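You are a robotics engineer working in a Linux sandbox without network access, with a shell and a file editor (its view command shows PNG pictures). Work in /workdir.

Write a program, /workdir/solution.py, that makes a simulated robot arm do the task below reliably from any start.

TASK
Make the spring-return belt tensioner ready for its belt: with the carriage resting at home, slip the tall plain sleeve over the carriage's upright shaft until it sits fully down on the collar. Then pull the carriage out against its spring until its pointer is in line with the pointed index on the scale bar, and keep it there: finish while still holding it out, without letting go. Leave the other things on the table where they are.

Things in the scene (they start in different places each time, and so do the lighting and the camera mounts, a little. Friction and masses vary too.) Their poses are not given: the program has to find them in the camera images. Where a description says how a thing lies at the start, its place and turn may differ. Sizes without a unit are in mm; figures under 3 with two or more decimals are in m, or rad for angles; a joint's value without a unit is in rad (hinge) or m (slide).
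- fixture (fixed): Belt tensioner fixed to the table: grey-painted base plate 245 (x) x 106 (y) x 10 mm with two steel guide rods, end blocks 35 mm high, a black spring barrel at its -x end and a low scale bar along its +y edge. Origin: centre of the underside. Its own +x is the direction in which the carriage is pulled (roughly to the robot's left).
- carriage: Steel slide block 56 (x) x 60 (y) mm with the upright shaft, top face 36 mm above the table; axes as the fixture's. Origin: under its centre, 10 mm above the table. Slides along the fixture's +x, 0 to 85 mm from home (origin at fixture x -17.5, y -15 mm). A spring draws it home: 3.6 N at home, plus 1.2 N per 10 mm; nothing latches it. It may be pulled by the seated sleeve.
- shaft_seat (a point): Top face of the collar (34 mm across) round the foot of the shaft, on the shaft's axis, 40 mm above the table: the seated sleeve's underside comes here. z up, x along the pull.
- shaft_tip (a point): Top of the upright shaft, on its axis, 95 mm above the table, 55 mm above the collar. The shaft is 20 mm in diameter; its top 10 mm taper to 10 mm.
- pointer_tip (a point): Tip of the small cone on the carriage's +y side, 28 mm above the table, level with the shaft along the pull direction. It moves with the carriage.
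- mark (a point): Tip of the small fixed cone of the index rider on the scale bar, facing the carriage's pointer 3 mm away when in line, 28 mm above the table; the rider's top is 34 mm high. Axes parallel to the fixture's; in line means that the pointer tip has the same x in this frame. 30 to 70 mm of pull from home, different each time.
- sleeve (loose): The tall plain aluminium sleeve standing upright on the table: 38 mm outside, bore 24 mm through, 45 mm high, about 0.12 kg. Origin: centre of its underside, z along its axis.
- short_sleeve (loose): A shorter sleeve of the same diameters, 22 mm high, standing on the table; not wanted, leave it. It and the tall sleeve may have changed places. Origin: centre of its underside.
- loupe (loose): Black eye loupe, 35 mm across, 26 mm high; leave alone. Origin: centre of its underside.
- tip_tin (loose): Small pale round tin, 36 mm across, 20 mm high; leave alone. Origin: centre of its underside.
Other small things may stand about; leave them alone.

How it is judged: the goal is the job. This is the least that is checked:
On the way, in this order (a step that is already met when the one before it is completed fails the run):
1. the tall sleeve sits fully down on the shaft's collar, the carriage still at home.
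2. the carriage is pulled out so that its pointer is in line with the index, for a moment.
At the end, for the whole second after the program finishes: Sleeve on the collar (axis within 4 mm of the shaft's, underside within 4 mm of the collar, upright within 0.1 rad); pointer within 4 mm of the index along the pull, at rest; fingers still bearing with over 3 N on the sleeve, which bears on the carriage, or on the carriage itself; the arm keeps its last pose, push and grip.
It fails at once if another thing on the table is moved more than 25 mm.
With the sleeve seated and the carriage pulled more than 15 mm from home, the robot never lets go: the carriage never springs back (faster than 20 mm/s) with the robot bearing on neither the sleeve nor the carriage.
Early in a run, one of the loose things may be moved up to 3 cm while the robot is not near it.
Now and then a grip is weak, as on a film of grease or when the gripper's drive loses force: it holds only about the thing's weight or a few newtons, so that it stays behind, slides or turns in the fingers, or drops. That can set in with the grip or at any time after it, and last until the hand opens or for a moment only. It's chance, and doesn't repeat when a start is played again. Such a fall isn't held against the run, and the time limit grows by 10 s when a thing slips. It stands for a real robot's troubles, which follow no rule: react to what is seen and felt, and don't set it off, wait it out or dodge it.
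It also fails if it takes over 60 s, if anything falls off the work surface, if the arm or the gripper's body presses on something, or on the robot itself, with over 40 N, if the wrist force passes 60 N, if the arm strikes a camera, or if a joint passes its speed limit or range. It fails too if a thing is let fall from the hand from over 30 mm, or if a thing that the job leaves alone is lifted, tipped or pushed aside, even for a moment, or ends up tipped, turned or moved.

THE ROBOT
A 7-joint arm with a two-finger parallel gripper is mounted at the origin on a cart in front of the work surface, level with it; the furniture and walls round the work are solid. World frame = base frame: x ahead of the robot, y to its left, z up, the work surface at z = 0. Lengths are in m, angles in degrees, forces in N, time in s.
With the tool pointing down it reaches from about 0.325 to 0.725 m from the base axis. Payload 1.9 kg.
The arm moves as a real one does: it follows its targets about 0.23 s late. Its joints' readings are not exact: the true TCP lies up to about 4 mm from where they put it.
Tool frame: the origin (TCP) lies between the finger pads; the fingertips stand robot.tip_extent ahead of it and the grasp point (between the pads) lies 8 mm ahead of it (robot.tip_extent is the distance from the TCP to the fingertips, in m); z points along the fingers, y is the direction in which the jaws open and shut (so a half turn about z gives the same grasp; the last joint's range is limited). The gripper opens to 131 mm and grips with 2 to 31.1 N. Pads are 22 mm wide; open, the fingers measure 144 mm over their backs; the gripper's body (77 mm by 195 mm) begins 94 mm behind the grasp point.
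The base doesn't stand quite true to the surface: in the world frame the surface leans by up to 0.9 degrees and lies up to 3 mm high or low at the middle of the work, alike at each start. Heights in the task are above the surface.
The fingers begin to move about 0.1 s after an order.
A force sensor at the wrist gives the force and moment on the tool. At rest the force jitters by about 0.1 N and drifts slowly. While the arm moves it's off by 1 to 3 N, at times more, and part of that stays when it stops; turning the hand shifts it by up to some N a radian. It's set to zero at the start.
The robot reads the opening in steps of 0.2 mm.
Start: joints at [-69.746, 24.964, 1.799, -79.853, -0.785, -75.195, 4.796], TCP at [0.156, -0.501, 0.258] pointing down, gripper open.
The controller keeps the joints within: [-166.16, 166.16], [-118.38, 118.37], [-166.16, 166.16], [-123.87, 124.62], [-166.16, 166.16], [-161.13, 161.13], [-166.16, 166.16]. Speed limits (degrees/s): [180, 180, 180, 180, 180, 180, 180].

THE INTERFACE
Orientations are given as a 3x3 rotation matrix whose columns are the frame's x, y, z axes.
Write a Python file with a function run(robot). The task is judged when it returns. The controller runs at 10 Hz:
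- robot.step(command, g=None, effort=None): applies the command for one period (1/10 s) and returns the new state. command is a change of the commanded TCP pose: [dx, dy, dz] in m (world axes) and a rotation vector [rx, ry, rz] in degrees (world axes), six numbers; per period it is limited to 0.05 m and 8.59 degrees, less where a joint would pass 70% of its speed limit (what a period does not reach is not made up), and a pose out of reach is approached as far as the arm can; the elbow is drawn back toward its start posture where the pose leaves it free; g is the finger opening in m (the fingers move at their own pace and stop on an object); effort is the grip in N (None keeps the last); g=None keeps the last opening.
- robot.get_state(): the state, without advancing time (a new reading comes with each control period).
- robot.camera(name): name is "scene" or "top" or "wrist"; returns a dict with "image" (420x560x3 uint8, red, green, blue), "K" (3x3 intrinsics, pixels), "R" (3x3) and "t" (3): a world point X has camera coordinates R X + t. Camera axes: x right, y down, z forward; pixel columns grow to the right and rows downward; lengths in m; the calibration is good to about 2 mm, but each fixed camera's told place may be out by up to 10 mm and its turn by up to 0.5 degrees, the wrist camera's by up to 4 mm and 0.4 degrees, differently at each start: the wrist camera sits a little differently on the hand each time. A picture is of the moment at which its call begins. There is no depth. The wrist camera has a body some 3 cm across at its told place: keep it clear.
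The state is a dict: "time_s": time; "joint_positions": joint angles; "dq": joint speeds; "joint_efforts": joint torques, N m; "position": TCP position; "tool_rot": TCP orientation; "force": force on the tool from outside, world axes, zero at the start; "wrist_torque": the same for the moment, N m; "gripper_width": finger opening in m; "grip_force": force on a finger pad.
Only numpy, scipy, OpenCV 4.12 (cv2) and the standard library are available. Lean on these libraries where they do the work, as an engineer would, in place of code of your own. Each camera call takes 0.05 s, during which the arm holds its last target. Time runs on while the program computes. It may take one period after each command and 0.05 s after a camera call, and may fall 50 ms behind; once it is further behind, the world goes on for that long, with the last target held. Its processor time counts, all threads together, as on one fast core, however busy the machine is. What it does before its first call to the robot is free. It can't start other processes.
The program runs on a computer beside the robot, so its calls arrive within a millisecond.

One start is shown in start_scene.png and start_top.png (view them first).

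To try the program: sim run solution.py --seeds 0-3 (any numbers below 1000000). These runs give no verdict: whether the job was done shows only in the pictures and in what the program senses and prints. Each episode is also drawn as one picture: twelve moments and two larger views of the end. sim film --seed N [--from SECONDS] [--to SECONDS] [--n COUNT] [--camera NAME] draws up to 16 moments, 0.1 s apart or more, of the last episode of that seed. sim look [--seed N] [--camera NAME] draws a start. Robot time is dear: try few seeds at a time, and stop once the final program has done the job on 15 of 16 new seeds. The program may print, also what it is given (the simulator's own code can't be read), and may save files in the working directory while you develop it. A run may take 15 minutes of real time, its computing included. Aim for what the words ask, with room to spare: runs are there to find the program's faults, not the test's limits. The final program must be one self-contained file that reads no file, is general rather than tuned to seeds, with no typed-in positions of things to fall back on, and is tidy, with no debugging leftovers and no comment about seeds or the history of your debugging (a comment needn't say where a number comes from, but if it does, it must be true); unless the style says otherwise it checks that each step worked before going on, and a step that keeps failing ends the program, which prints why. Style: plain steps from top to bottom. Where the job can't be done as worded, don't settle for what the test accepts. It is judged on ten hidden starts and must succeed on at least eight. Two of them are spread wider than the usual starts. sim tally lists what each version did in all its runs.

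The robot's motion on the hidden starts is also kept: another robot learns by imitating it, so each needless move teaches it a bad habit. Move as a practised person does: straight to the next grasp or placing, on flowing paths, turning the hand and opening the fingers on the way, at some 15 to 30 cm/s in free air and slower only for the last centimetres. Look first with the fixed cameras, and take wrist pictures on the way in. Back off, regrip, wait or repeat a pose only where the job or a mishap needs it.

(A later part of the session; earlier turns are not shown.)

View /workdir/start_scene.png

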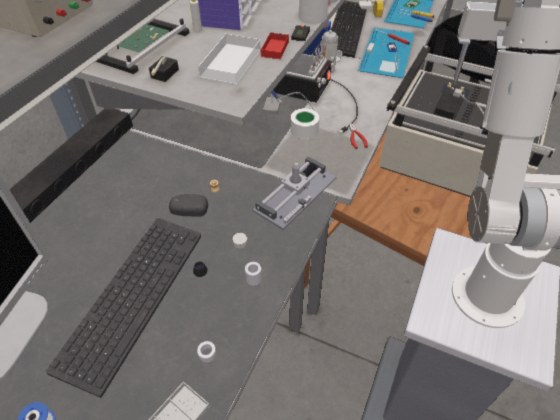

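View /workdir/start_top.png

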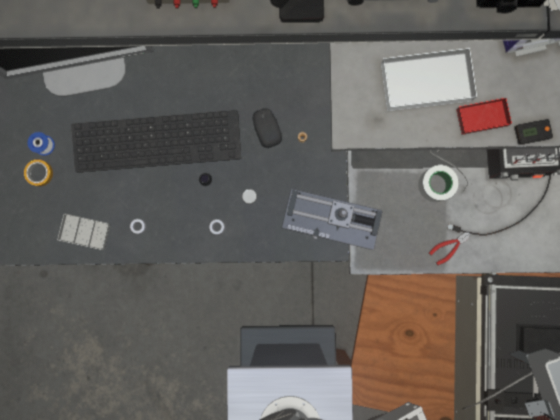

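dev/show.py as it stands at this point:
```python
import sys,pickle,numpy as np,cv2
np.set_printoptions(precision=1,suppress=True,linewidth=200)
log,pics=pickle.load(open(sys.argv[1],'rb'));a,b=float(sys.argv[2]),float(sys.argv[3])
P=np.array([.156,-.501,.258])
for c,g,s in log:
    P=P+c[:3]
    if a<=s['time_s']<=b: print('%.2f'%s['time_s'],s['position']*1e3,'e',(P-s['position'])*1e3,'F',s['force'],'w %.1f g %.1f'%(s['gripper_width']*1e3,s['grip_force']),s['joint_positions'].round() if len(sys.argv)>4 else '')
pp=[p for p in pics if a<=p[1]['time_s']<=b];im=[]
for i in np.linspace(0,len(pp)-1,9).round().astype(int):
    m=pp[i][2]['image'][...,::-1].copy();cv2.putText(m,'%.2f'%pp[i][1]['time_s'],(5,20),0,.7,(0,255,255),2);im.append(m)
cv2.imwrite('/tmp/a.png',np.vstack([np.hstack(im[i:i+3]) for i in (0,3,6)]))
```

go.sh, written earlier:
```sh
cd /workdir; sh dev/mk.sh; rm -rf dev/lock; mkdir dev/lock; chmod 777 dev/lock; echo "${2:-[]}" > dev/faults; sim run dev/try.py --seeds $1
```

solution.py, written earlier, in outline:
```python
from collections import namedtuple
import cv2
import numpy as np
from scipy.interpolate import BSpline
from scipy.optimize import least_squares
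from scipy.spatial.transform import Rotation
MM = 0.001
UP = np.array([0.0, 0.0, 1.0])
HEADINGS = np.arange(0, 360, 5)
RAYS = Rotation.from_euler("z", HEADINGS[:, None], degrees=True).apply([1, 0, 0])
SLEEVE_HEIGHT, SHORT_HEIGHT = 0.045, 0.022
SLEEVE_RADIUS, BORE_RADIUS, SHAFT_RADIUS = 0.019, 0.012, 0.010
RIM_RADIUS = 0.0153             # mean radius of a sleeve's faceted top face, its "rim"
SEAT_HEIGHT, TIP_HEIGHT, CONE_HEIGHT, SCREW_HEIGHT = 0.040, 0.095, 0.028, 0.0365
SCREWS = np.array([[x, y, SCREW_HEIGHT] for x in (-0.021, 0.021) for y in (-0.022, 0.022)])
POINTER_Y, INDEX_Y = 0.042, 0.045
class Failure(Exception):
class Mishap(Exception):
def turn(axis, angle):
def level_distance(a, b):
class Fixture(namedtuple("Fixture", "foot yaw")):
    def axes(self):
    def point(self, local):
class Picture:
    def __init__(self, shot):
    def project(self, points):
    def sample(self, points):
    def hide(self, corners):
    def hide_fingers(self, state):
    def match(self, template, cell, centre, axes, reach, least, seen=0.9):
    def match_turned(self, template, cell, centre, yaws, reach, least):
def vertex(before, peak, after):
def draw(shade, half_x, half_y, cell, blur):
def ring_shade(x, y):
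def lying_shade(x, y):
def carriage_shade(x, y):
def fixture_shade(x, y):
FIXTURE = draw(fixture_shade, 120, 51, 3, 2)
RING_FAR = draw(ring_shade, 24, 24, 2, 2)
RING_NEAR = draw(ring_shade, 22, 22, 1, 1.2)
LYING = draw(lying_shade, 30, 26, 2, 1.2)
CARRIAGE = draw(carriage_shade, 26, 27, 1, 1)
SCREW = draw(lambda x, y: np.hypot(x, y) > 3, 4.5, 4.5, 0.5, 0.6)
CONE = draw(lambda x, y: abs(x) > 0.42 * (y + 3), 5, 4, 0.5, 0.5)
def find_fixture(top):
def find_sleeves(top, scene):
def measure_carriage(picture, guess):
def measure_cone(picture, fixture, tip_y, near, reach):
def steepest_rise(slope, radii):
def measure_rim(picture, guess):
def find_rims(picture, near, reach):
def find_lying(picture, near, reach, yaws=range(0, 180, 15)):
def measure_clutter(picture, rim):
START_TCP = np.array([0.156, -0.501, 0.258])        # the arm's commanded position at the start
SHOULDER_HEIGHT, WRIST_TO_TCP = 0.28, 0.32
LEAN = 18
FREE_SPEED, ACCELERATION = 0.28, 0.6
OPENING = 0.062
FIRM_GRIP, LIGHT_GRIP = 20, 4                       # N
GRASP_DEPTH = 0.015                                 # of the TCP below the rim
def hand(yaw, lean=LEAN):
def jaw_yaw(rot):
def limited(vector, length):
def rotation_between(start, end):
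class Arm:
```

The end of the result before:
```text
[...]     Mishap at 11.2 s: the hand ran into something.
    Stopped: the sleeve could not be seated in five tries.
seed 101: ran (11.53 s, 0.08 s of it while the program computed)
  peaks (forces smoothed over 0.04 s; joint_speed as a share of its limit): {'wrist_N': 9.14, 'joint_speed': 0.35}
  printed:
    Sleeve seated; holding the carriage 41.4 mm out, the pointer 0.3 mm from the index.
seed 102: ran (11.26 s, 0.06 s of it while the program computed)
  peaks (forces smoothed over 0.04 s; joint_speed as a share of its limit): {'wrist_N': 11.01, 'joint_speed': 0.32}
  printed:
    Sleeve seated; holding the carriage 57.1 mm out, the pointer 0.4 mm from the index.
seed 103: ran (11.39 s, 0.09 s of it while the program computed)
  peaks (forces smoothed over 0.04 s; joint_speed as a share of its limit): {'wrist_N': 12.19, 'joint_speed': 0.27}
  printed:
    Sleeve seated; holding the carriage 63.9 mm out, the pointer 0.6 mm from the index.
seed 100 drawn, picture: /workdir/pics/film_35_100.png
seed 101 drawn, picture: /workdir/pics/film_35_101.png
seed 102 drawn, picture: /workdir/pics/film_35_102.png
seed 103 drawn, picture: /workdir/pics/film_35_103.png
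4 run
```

```bash
cd /workdir; sh dev/go.sh 100; python3 dev/show.py data/run_031* 2.4 7 j
```

View /tmp/a.png

View /workdir/pics/film_35_100.png

```text
seed 100: ran (12.5 s, 0.1 s of it while the program computed)
  peaks (forces smoothed over 0.04 s; joint_speed as a share of its limit): {'wrist_N': 26.73, 'joint_speed': 0.29}
  printed:
    Mishap at 5.1 s: the tall sleeve is not where it was expected.
    Mishap at 6.8 s: the hand ran into something.
    Mishap at 8.3 s: the hand ran into something.
    Mishap at 9.8 s: the hand ran into something.
    Mishap at 11.2 s: the hand ran into something.
    Stopped: the sleeve could not be seated in five tries.
    log /workdir/data/run_031.pkl565
seed 100 drawn, picture: /workdir/pics/film_36_100.png
1 run
2.40 [ 493.8 -179.4  159.2] e [-19.6 -25.4   0.5] F [0.6 1.2 0.7] w 131.2 g 0.0 [ -27.   22.   15. -102.   -8.  -48.    9.]
2.55 [ 485.  -192.7  158.4] e [-22.6  19.6   1.6] F [ 0.3 -0.8 -0.2] w 131.2 g 0.0 [ -28.   22.   14. -103.   -8.  -47.    7.]
2.70 [ 471.3 -184.3  159.3] e [-8.  53.3 -0.4] F [ 0.5 -0.4  0.7] w 107.9 g 0.0 [ -27.   20.   13. -106.   -7.  -46.    6.]
2.85 [ 466.4 -153.8  159.5] e [-0.5 64.7 -1.8] F [0.4 0.7 0.6] w 76.1 g 0.0 [ -23.   18.   12. -109.   -7.  -44.   10.]
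3.00 [ 466.6 -115.3  158.7] e [ 2.6 68.  -2.3] F [0.5 1.3 1.1] w 62.6 g 0.0 [ -18.   17.   12. -111.   -8.  -43.   15.]
3.15 [469.1 -74.5 157.5] e [ 4.1 69.  -2.6] F [0.7 0.6 1.9] w 62.0 g 0.0 [ -12.   16.   11. -113.   -9.  -41.   22.]
3.30 [472.4 -33.2 156.2] e [ 5.  69.4 -2.6] F [0.8 1.9 0. ] w 62.0 g 0.0 [  -6.   16.   11. -114.  -11.  -41.   29.]
3.45 [476.5   8.3 155.4] e [ 5.5 69.6 -3.3] F [1.2 0.7 0.2] w 62.0 g 0.0 [  -0.   16.   11. -114.  -13.  -40.   36.]
3.60 [480.3  49.9 153.5] e [ 6.3 69.8 -3. ] F [-0.3  1.   1.6] w 62.0 g 0.0 [   6.   17.   11. -113.  -15.  -40.   43.]
3.75 [484.8  91.5 151.9] e [ 6.6 69.9 -3.1] F [0.1 1.7 0. ] w 62.0 g 0.0 [  11.   19.   11. -112.  -17.  -41.   50.]
3.90 [489.4 133.1 150.1] e [ 6.7 70.  -3.3] F [-0.7  1.8  0.6] w 62.0 g 0.0 [  17.   20.   11. -110.  -19.  -42.   56.]
4.05 [494.  174.7 148.1] e [ 6.8 70.  -3.6] F [ 1.   1.4 -0. ] w 62.0 g 0.0 [  21.   23.   10. -107.  -21.  -43.   62.]
4.20 [498.6 216.3 145.6] e [ 6.9 70.1 -4.1] F [0.1 1.8 0. ] w 62.0 g 0.0 [  26.   25.   10. -103.  -23.  -45.   67.]
4.35 [503.4 257.4 142.7] e [ 6.8 70.5 -4.9] F [0.4 1.6 1. ] w 62.0 g 0.0 [ 30.  28.  11. -99. -24. -47.  71.]
4.50 [508.2 298.9 139.1] e [ 6.7 70.4 -6.3] F [ 0.9  1.3 -0.5] w 62.0 g 0.0 [ 34.  32.  11. -94. -25. -49.  75.]
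4.65 [512.9 340.5 134.5] e [ 6.7 69.8 -9.8] F [ 0.   0.1 -1. ] w 62.0 g 0.0 [ 37.  35.  11. -89. -27. -52.  78.]
4.80 [517.5 381.9 127.3] e [  4.2  48.  -28.6] F [0.2 1.3 1.3] w 62.0 g 0.0 [ 40.  39.  11. -83. -28. -54.  81.]
4.95 [519.3 412.2 109.4] e [  2.4  17.6 -41.1] F [-0.3  1.8  0.4] w 62.0 g 0.0 [ 42.  43.  11. -79. -29. -55.  83.]
5.10 [519.3 423.7  83.2] e [ 1.  -4.5  9.7] F [ 0.2  0.8 -1.8] w 62.0 g 0.0 [ 44.  46.  10. -78. -30. -53.  84.]
5.20 [518.6 422.4  79.7] e [ 1.7 -3.2 13.3] F [-0.1  0.4 -1. ] w 62.0 g 0.0 [ 44.  46.  10. -78. -30. -53.  85.]
5.35 [522.4 420.3  91.3] e [1.7 9.9 4.9] F [-0.2 -0.1  0.7] w 62.0 g 0.0 [ 44.  45.   9. -78. -29. -53.  84.]
5.50 [523.1 425.5  94.7] e [ 9.9 29.8 -1. ] F [-0.7 -0.   0.6] w 62.0 g 0.0 [ 45.  46.   9. -77. -29. -54.  84.]
5.65 [529.7 441.8  94.6] e [  4.5  16.8 -29.9] F [-0.   0.7  1. ] w 62.0 g 0.0 [ 45.  48.   9. -73. -29. -56.  83.]
5.80 [532.  453.2  77.8] e [  1.7   7.3 -37.7] F [-0.1  0.1  0.7] w 62.0 g 0.0 [ 46.  50.   9. -71. -29. -56.  84.]
5.95 [532.8 457.3  53.9] e [  0.5   2.  -24.7] F [0.1 0.4 0.5] w 62.0 g 0.0 [ 46.  52.   9. -71. -29. -54.  85.]
6.10 [533.3 459.1  37.9] e [ -0.2   0.1 -14.3] F [0.3 0.2 0.5] w 62.0 g 0.0 [ 47.  54.   8. -71. -30. -52.  85.]
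6.25 [534.8 460.3  35. ] e [ -1.7  -1.1 -11.4] F [-6.  -2.8 14. ] w 62.0 g 5.6 [ 47.  54.   7. -71. -30. -52.  85.]
6.35 [534.8 460.4  34.8] e [0.3 0.1 2.5] F [-9.7 -4.6 21.4] w 61.9 g 9.2 [ 47.  54.   7. -71. -29. -52.  85.]
6.45 [534.8 460.4  35.1] e [0.3 0.2 8.3] F [-6.9 -3.1 13.9] w 61.9 g 6.1 [ 47.  54.   7. -70. -29. -52.  85.]
6.55 [534.6 460.3  35.8] e [ 0.5  0.2 17.2] F [-0.5  0.1  1.5] w 62.0 g 0.5 [ 47.  54.   7. -70. -28. -52.  85.]
6.65 [534.2 459.2  40.4] e [ 0.9  1.3 19.4] F [0.1 0.1 0. ] w 62.0 g 0.0 [ 48.  54.   7. -70. -28. -53.  84.]
6.75 [535.5 460.1  49.9] e [-0.4  0.4 14.7] F [0.1 0.4 0.1] w 62.0 g 0.0 [ 48.  54.   6. -69. -27. -54.  83.]
6.85 [535.5 460.2  56.7] e [-0.3  0.3 10.6] F [0.2 0.4 0.6] w 62.0 g 0.0 [ 48.  53.   6. -69. -27. -54.  83.]
6.95 [535.3 460.3  61.6] e [-0.2  0.3  5.7] F [0.1 0.4 0.4] w 62.0 g 0.0 [ 48.  53.   6. -69. -27. -55.  83.]
```

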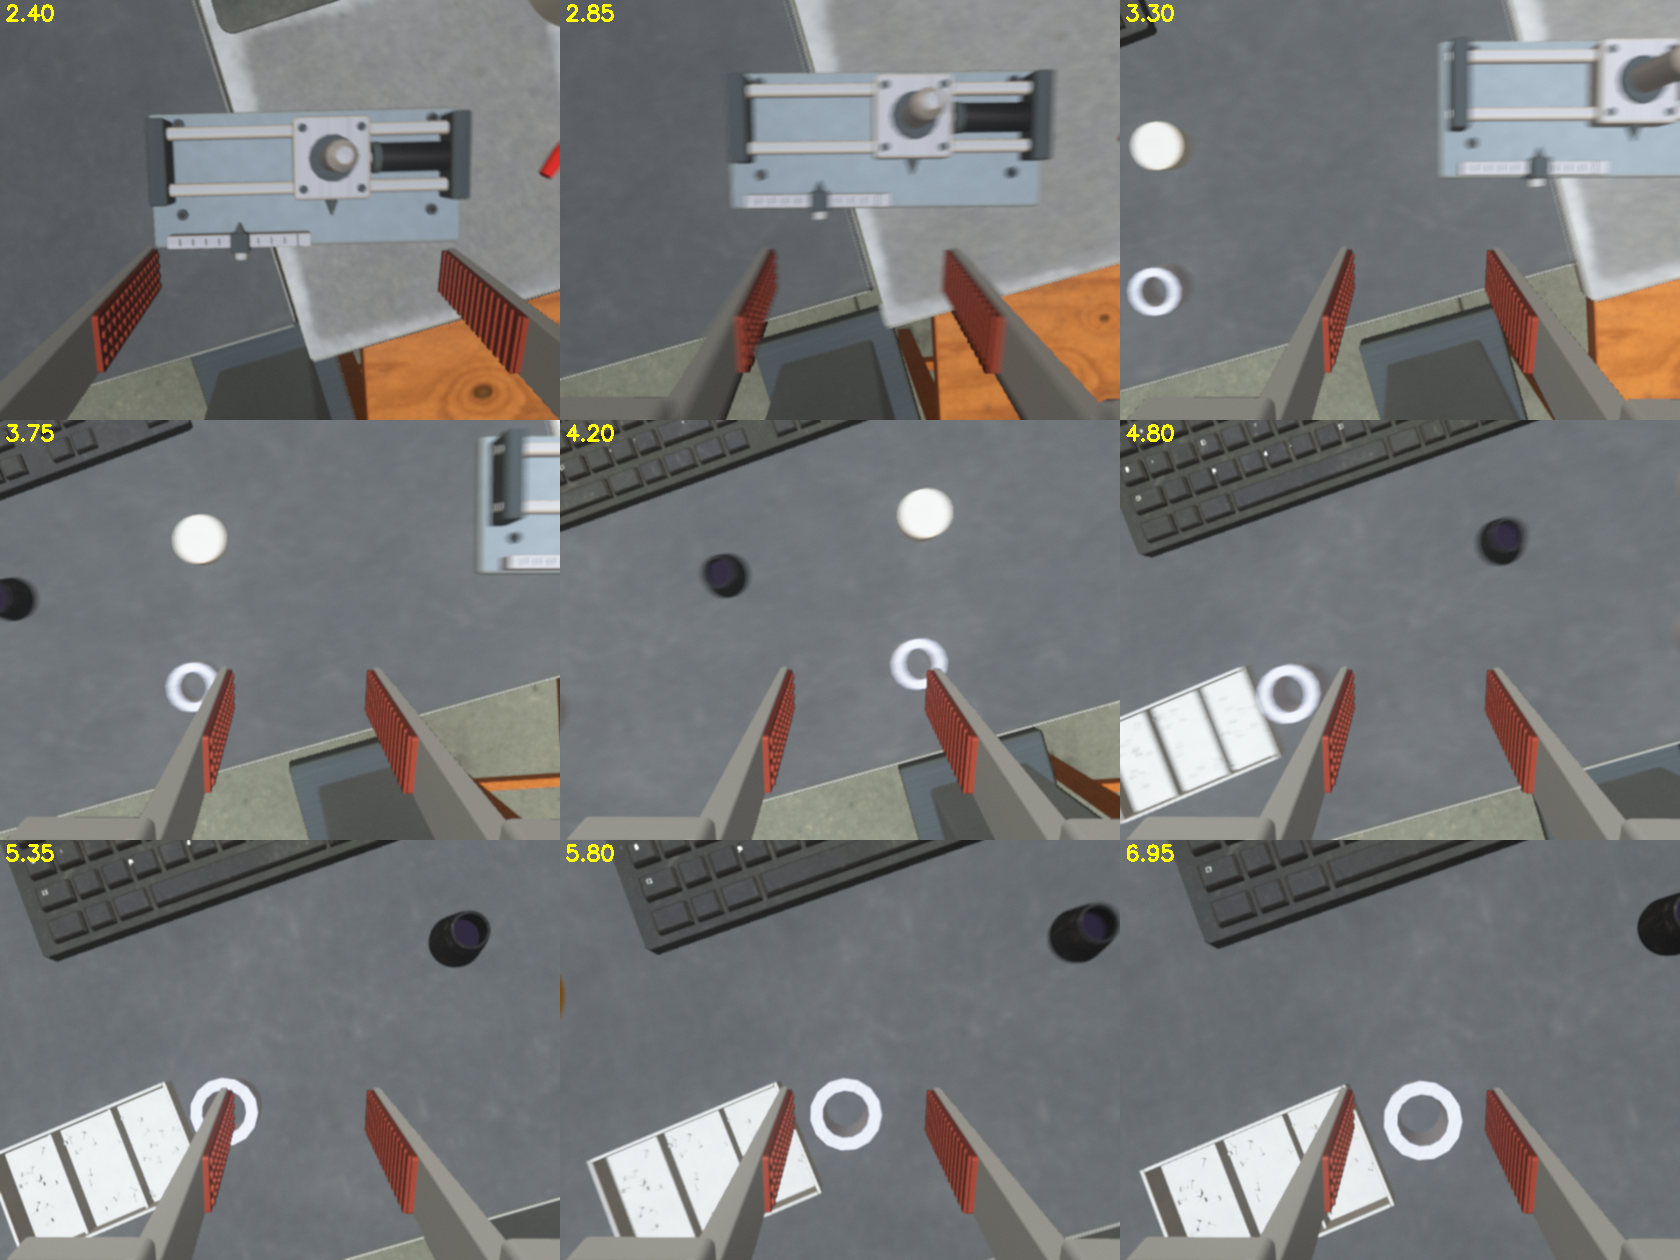

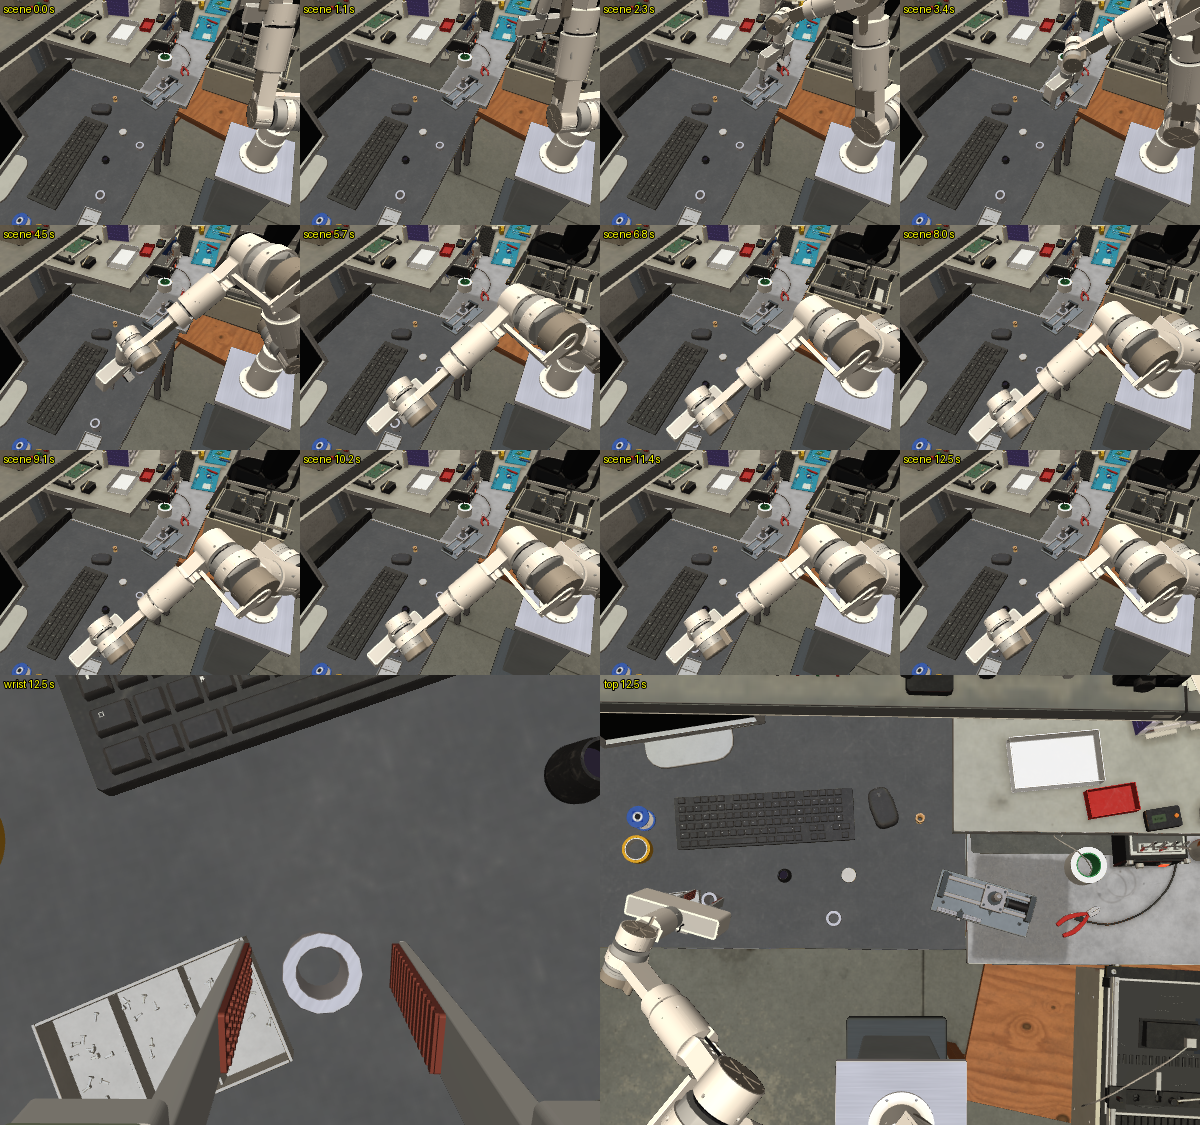

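```bash
cd /workdir; cat > dev/t9.py <<'E'
import sys,pickle,glob;sys.path[:0]=['.','dev']
from solution import *
np.set_printoptions(precision=1,suppress=True,linewidth=200)
log,pics=pickle.load(open(glob.glob('data/run_031*')[0],'rb'))
f=find_fixture(Picture(pics[0][2]));sl=find_sleeves(Picture(pics[0][2]),Picture(pics[1][2]));print(f.foot*1e3,f.yaw,np.array(sl)*1e3);out=[]
S2=draw(lambda x, y: np.hypot(x, y) > 3, 5,5, 0.5, 1.3)
for n,s,k in pics[2:]:
    if s['time_s']>5.9:break
    p=Picture(k);p.hide_fingers(s)
    h=p.match(CARRIAGE,MM,f.point([0,0,SCREW_HEIGHT]),f.axes,(.04,.04),.3,.8)
    if h:
        r=Fixture(h[0][1]-SCREW_HEIGHT*UP,f.yaw);print('%.2f car %.2f'%(s['time_s'],h[0][0]),end=' ')
        for T in(SCREW,S2):
            sc=[p.match(T,MM/2,q,r.axes,(.006,.006),.3) for q in r.point(SCREWS)];print([round(a[0][0],2) if a else 0 for a in sc],end='')
            if all(sc):
                px=p.project(np.array([a[0][1] for a in sc]));fit=least_squares(lambda v:(p.project(Fixture(v[:3],v[3]).point(SCREWS))-px).ravel(),np.r_[r.foot,r.yaw],method='lm');print(fit.x*[1e3,1e3,1e3,1],'%.2f'%abs(fit.fun).max(),end=' ')
        c=p.match(CONE,MM/2,r.point([.05,.048,.028]),r.axes,(.035,.004),.3,.8);print([round(a,2) for a,_ in c[:2]])
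        u=p.project(h[0][1]).astype(float);out.append(cv2.resize(cv2.getRectSubPix(k['image'][...,::-1].copy(),(200,200),tuple(u+[-30,30])),None,fx=2,fy=2))
    h=p.match(RING_NEAR,MM,sl[0],np.eye(3),(.06,.06),.4,.4)
    if h: print('%.2f rim'%s['time_s'],[(round(a,2),b*1e3,None if measure_rim(p,b) is None else measure_rim(p,b)*1e3) for a,b in h[:2]])
cv2.imwrite('/tmp/a.png',np.vstack([np.hstack(out[:4]),np.hstack(out[4:8])]))
E
python3 dev/t9.py
```

View /tmp/a.png

```text
[ 541.4 -239.5    0. ] 73 [[521.7 429.8  45. ]
 [489.9 150.9  45. ]]
1.35 car 0.53 [0, 0.55, 0, 0.81][0, 0.56, 0, 0.81][]
1.50 car 0.75 [0.72, 0.79, 0, 0.88][0.72, 0.8, 0, 0.91][]
1.65 car 0.84 [0.71, 0.79, 0.34, 0.87][ 540.8 -221.8    2.7   73.9] 0.80 [0.71, 0.79, 0.34, 0.9][ 541.5 -221.1    0.6   74. ] 0.50 [0.82]
1.80 car 0.90 [0.68, 0.76, 0.49, 0.89][ 541.8 -221.1   -2.3   73.2] 0.69 [0.69, 0.76, 0.48, 0.91][ 541.5 -221.6   -1.9   72.6] 0.78 [0.83]
1.95 car 0.92 [0.73, 0.75, 0.76, 0.88][ 541.  -221.7   -1.5   73. ] 0.98 [0.75, 0.76, 0.79, 0.9][ 540.6 -222.    -0.1   73.3] 0.85 [0.82]
2.10 car 0.86 [0.8, 0.79, 0.81, 0.86][ 540.2 -221.9    3.3   73.5] 0.63 [0.82, 0.81, 0.84, 0.89][ 540.2 -222.     3.3   73.6] 0.62 [0.81, 0.49]
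2.25 car 0.85 [0.82, 0.8, 0.83, 0.86][ 540.2 -221.8    2.1   73.5] 0.39 [0.84, 0.83, 0.85, 0.88][ 540.2 -221.8    2.2   73.6] 0.39 [0.82, 0.54]
2.40 car 0.85 [0.97, 0.98, 0.97, 0.98][ 539.  -223.5    0.1   73.5] 0.11 [0.97, 0.98, 0.98, 0.98][ 539.1 -223.5   -0.1   73.5] 0.11 [0.95, 0.51]
2.55 car 0.85 [0.93, 0.92, 0.94, 0.94][ 536.9 -225.9    0.8   73.2] 0.23 [0.95, 0.94, 0.96, 0.96][ 536.9 -225.9    0.9   73.3] 0.20 [0.87, 0.5]
2.70 car 0.85 [0.97, 0.98, 0.98, 0.98][ 537.9 -223.2    0.6   73.4] 0.09 [0.97, 0.98, 0.99, 0.99][ 537.9 -223.2    0.5   73.4] 0.11 [0.95, 0.47]
2.85 car 0.89 [0.88, 0.9, 0.91, 0.91][ 538.1 -222.     1.2   73.4] 0.21 [0.9, 0.93, 0.93, 0.93][ 538.2 -222.     1.1   73.4] 0.23 [0.85]
3.00 car 0.91 [0.76, 0.91, 0.88, 0.88][ 538.  -221.8    0.7   73.7] 0.26 [0.76, 0.93, 0.89, 0.9][ 538.  -221.9    0.5   73.6] 0.20 [0.83]
3.15 car 0.88 [0.58, 0.9, 0.88, 0.88][ 537.2 -220.6    4.3   72.9] 1.22 [0.56, 0.92, 0.89, 0.89][ 537.2 -220.8    4.    72.8] 1.21 [0.81]
3.30 car 0.80 [0.52, 0.9, 0.89, 0.89][ 536.8 -220.9    3.2   72.8] 1.09 [0.5, 0.92, 0.9, 0.91][ 536.8 -221.1    2.9   72.8] 1.09 [0.83]
4.50 rim [(0.68, array([535.2, 458.1,  45. ]), None)]
4.65 rim [(0.74, array([534.8, 458.6,  45. ]), None)]
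4.80 rim [(0.85, array([534.5, 459.3,  45. ]), None)]
4.95 rim [(0.66, array([533.7, 458.2,  45. ]), None)]
5.20 rim [(0.75, array([534.2, 458.1,  45. ]), array([534.2, 458.6,  41.2]))]
5.35 rim [(0.75, array([533.8, 458.1,  45. ]), None)]
5.50 rim [(0.77, array([534.2, 459.2,  45. ]), None)]
5.65 rim [(0.89, array([534. , 459.5,  45. ]), array([533.7, 460.6,  37.6]))]
5.80 rim [(0.93, array([533.8, 459.2,  45. ]), array([533.2, 459.3,  38.3]))]
```

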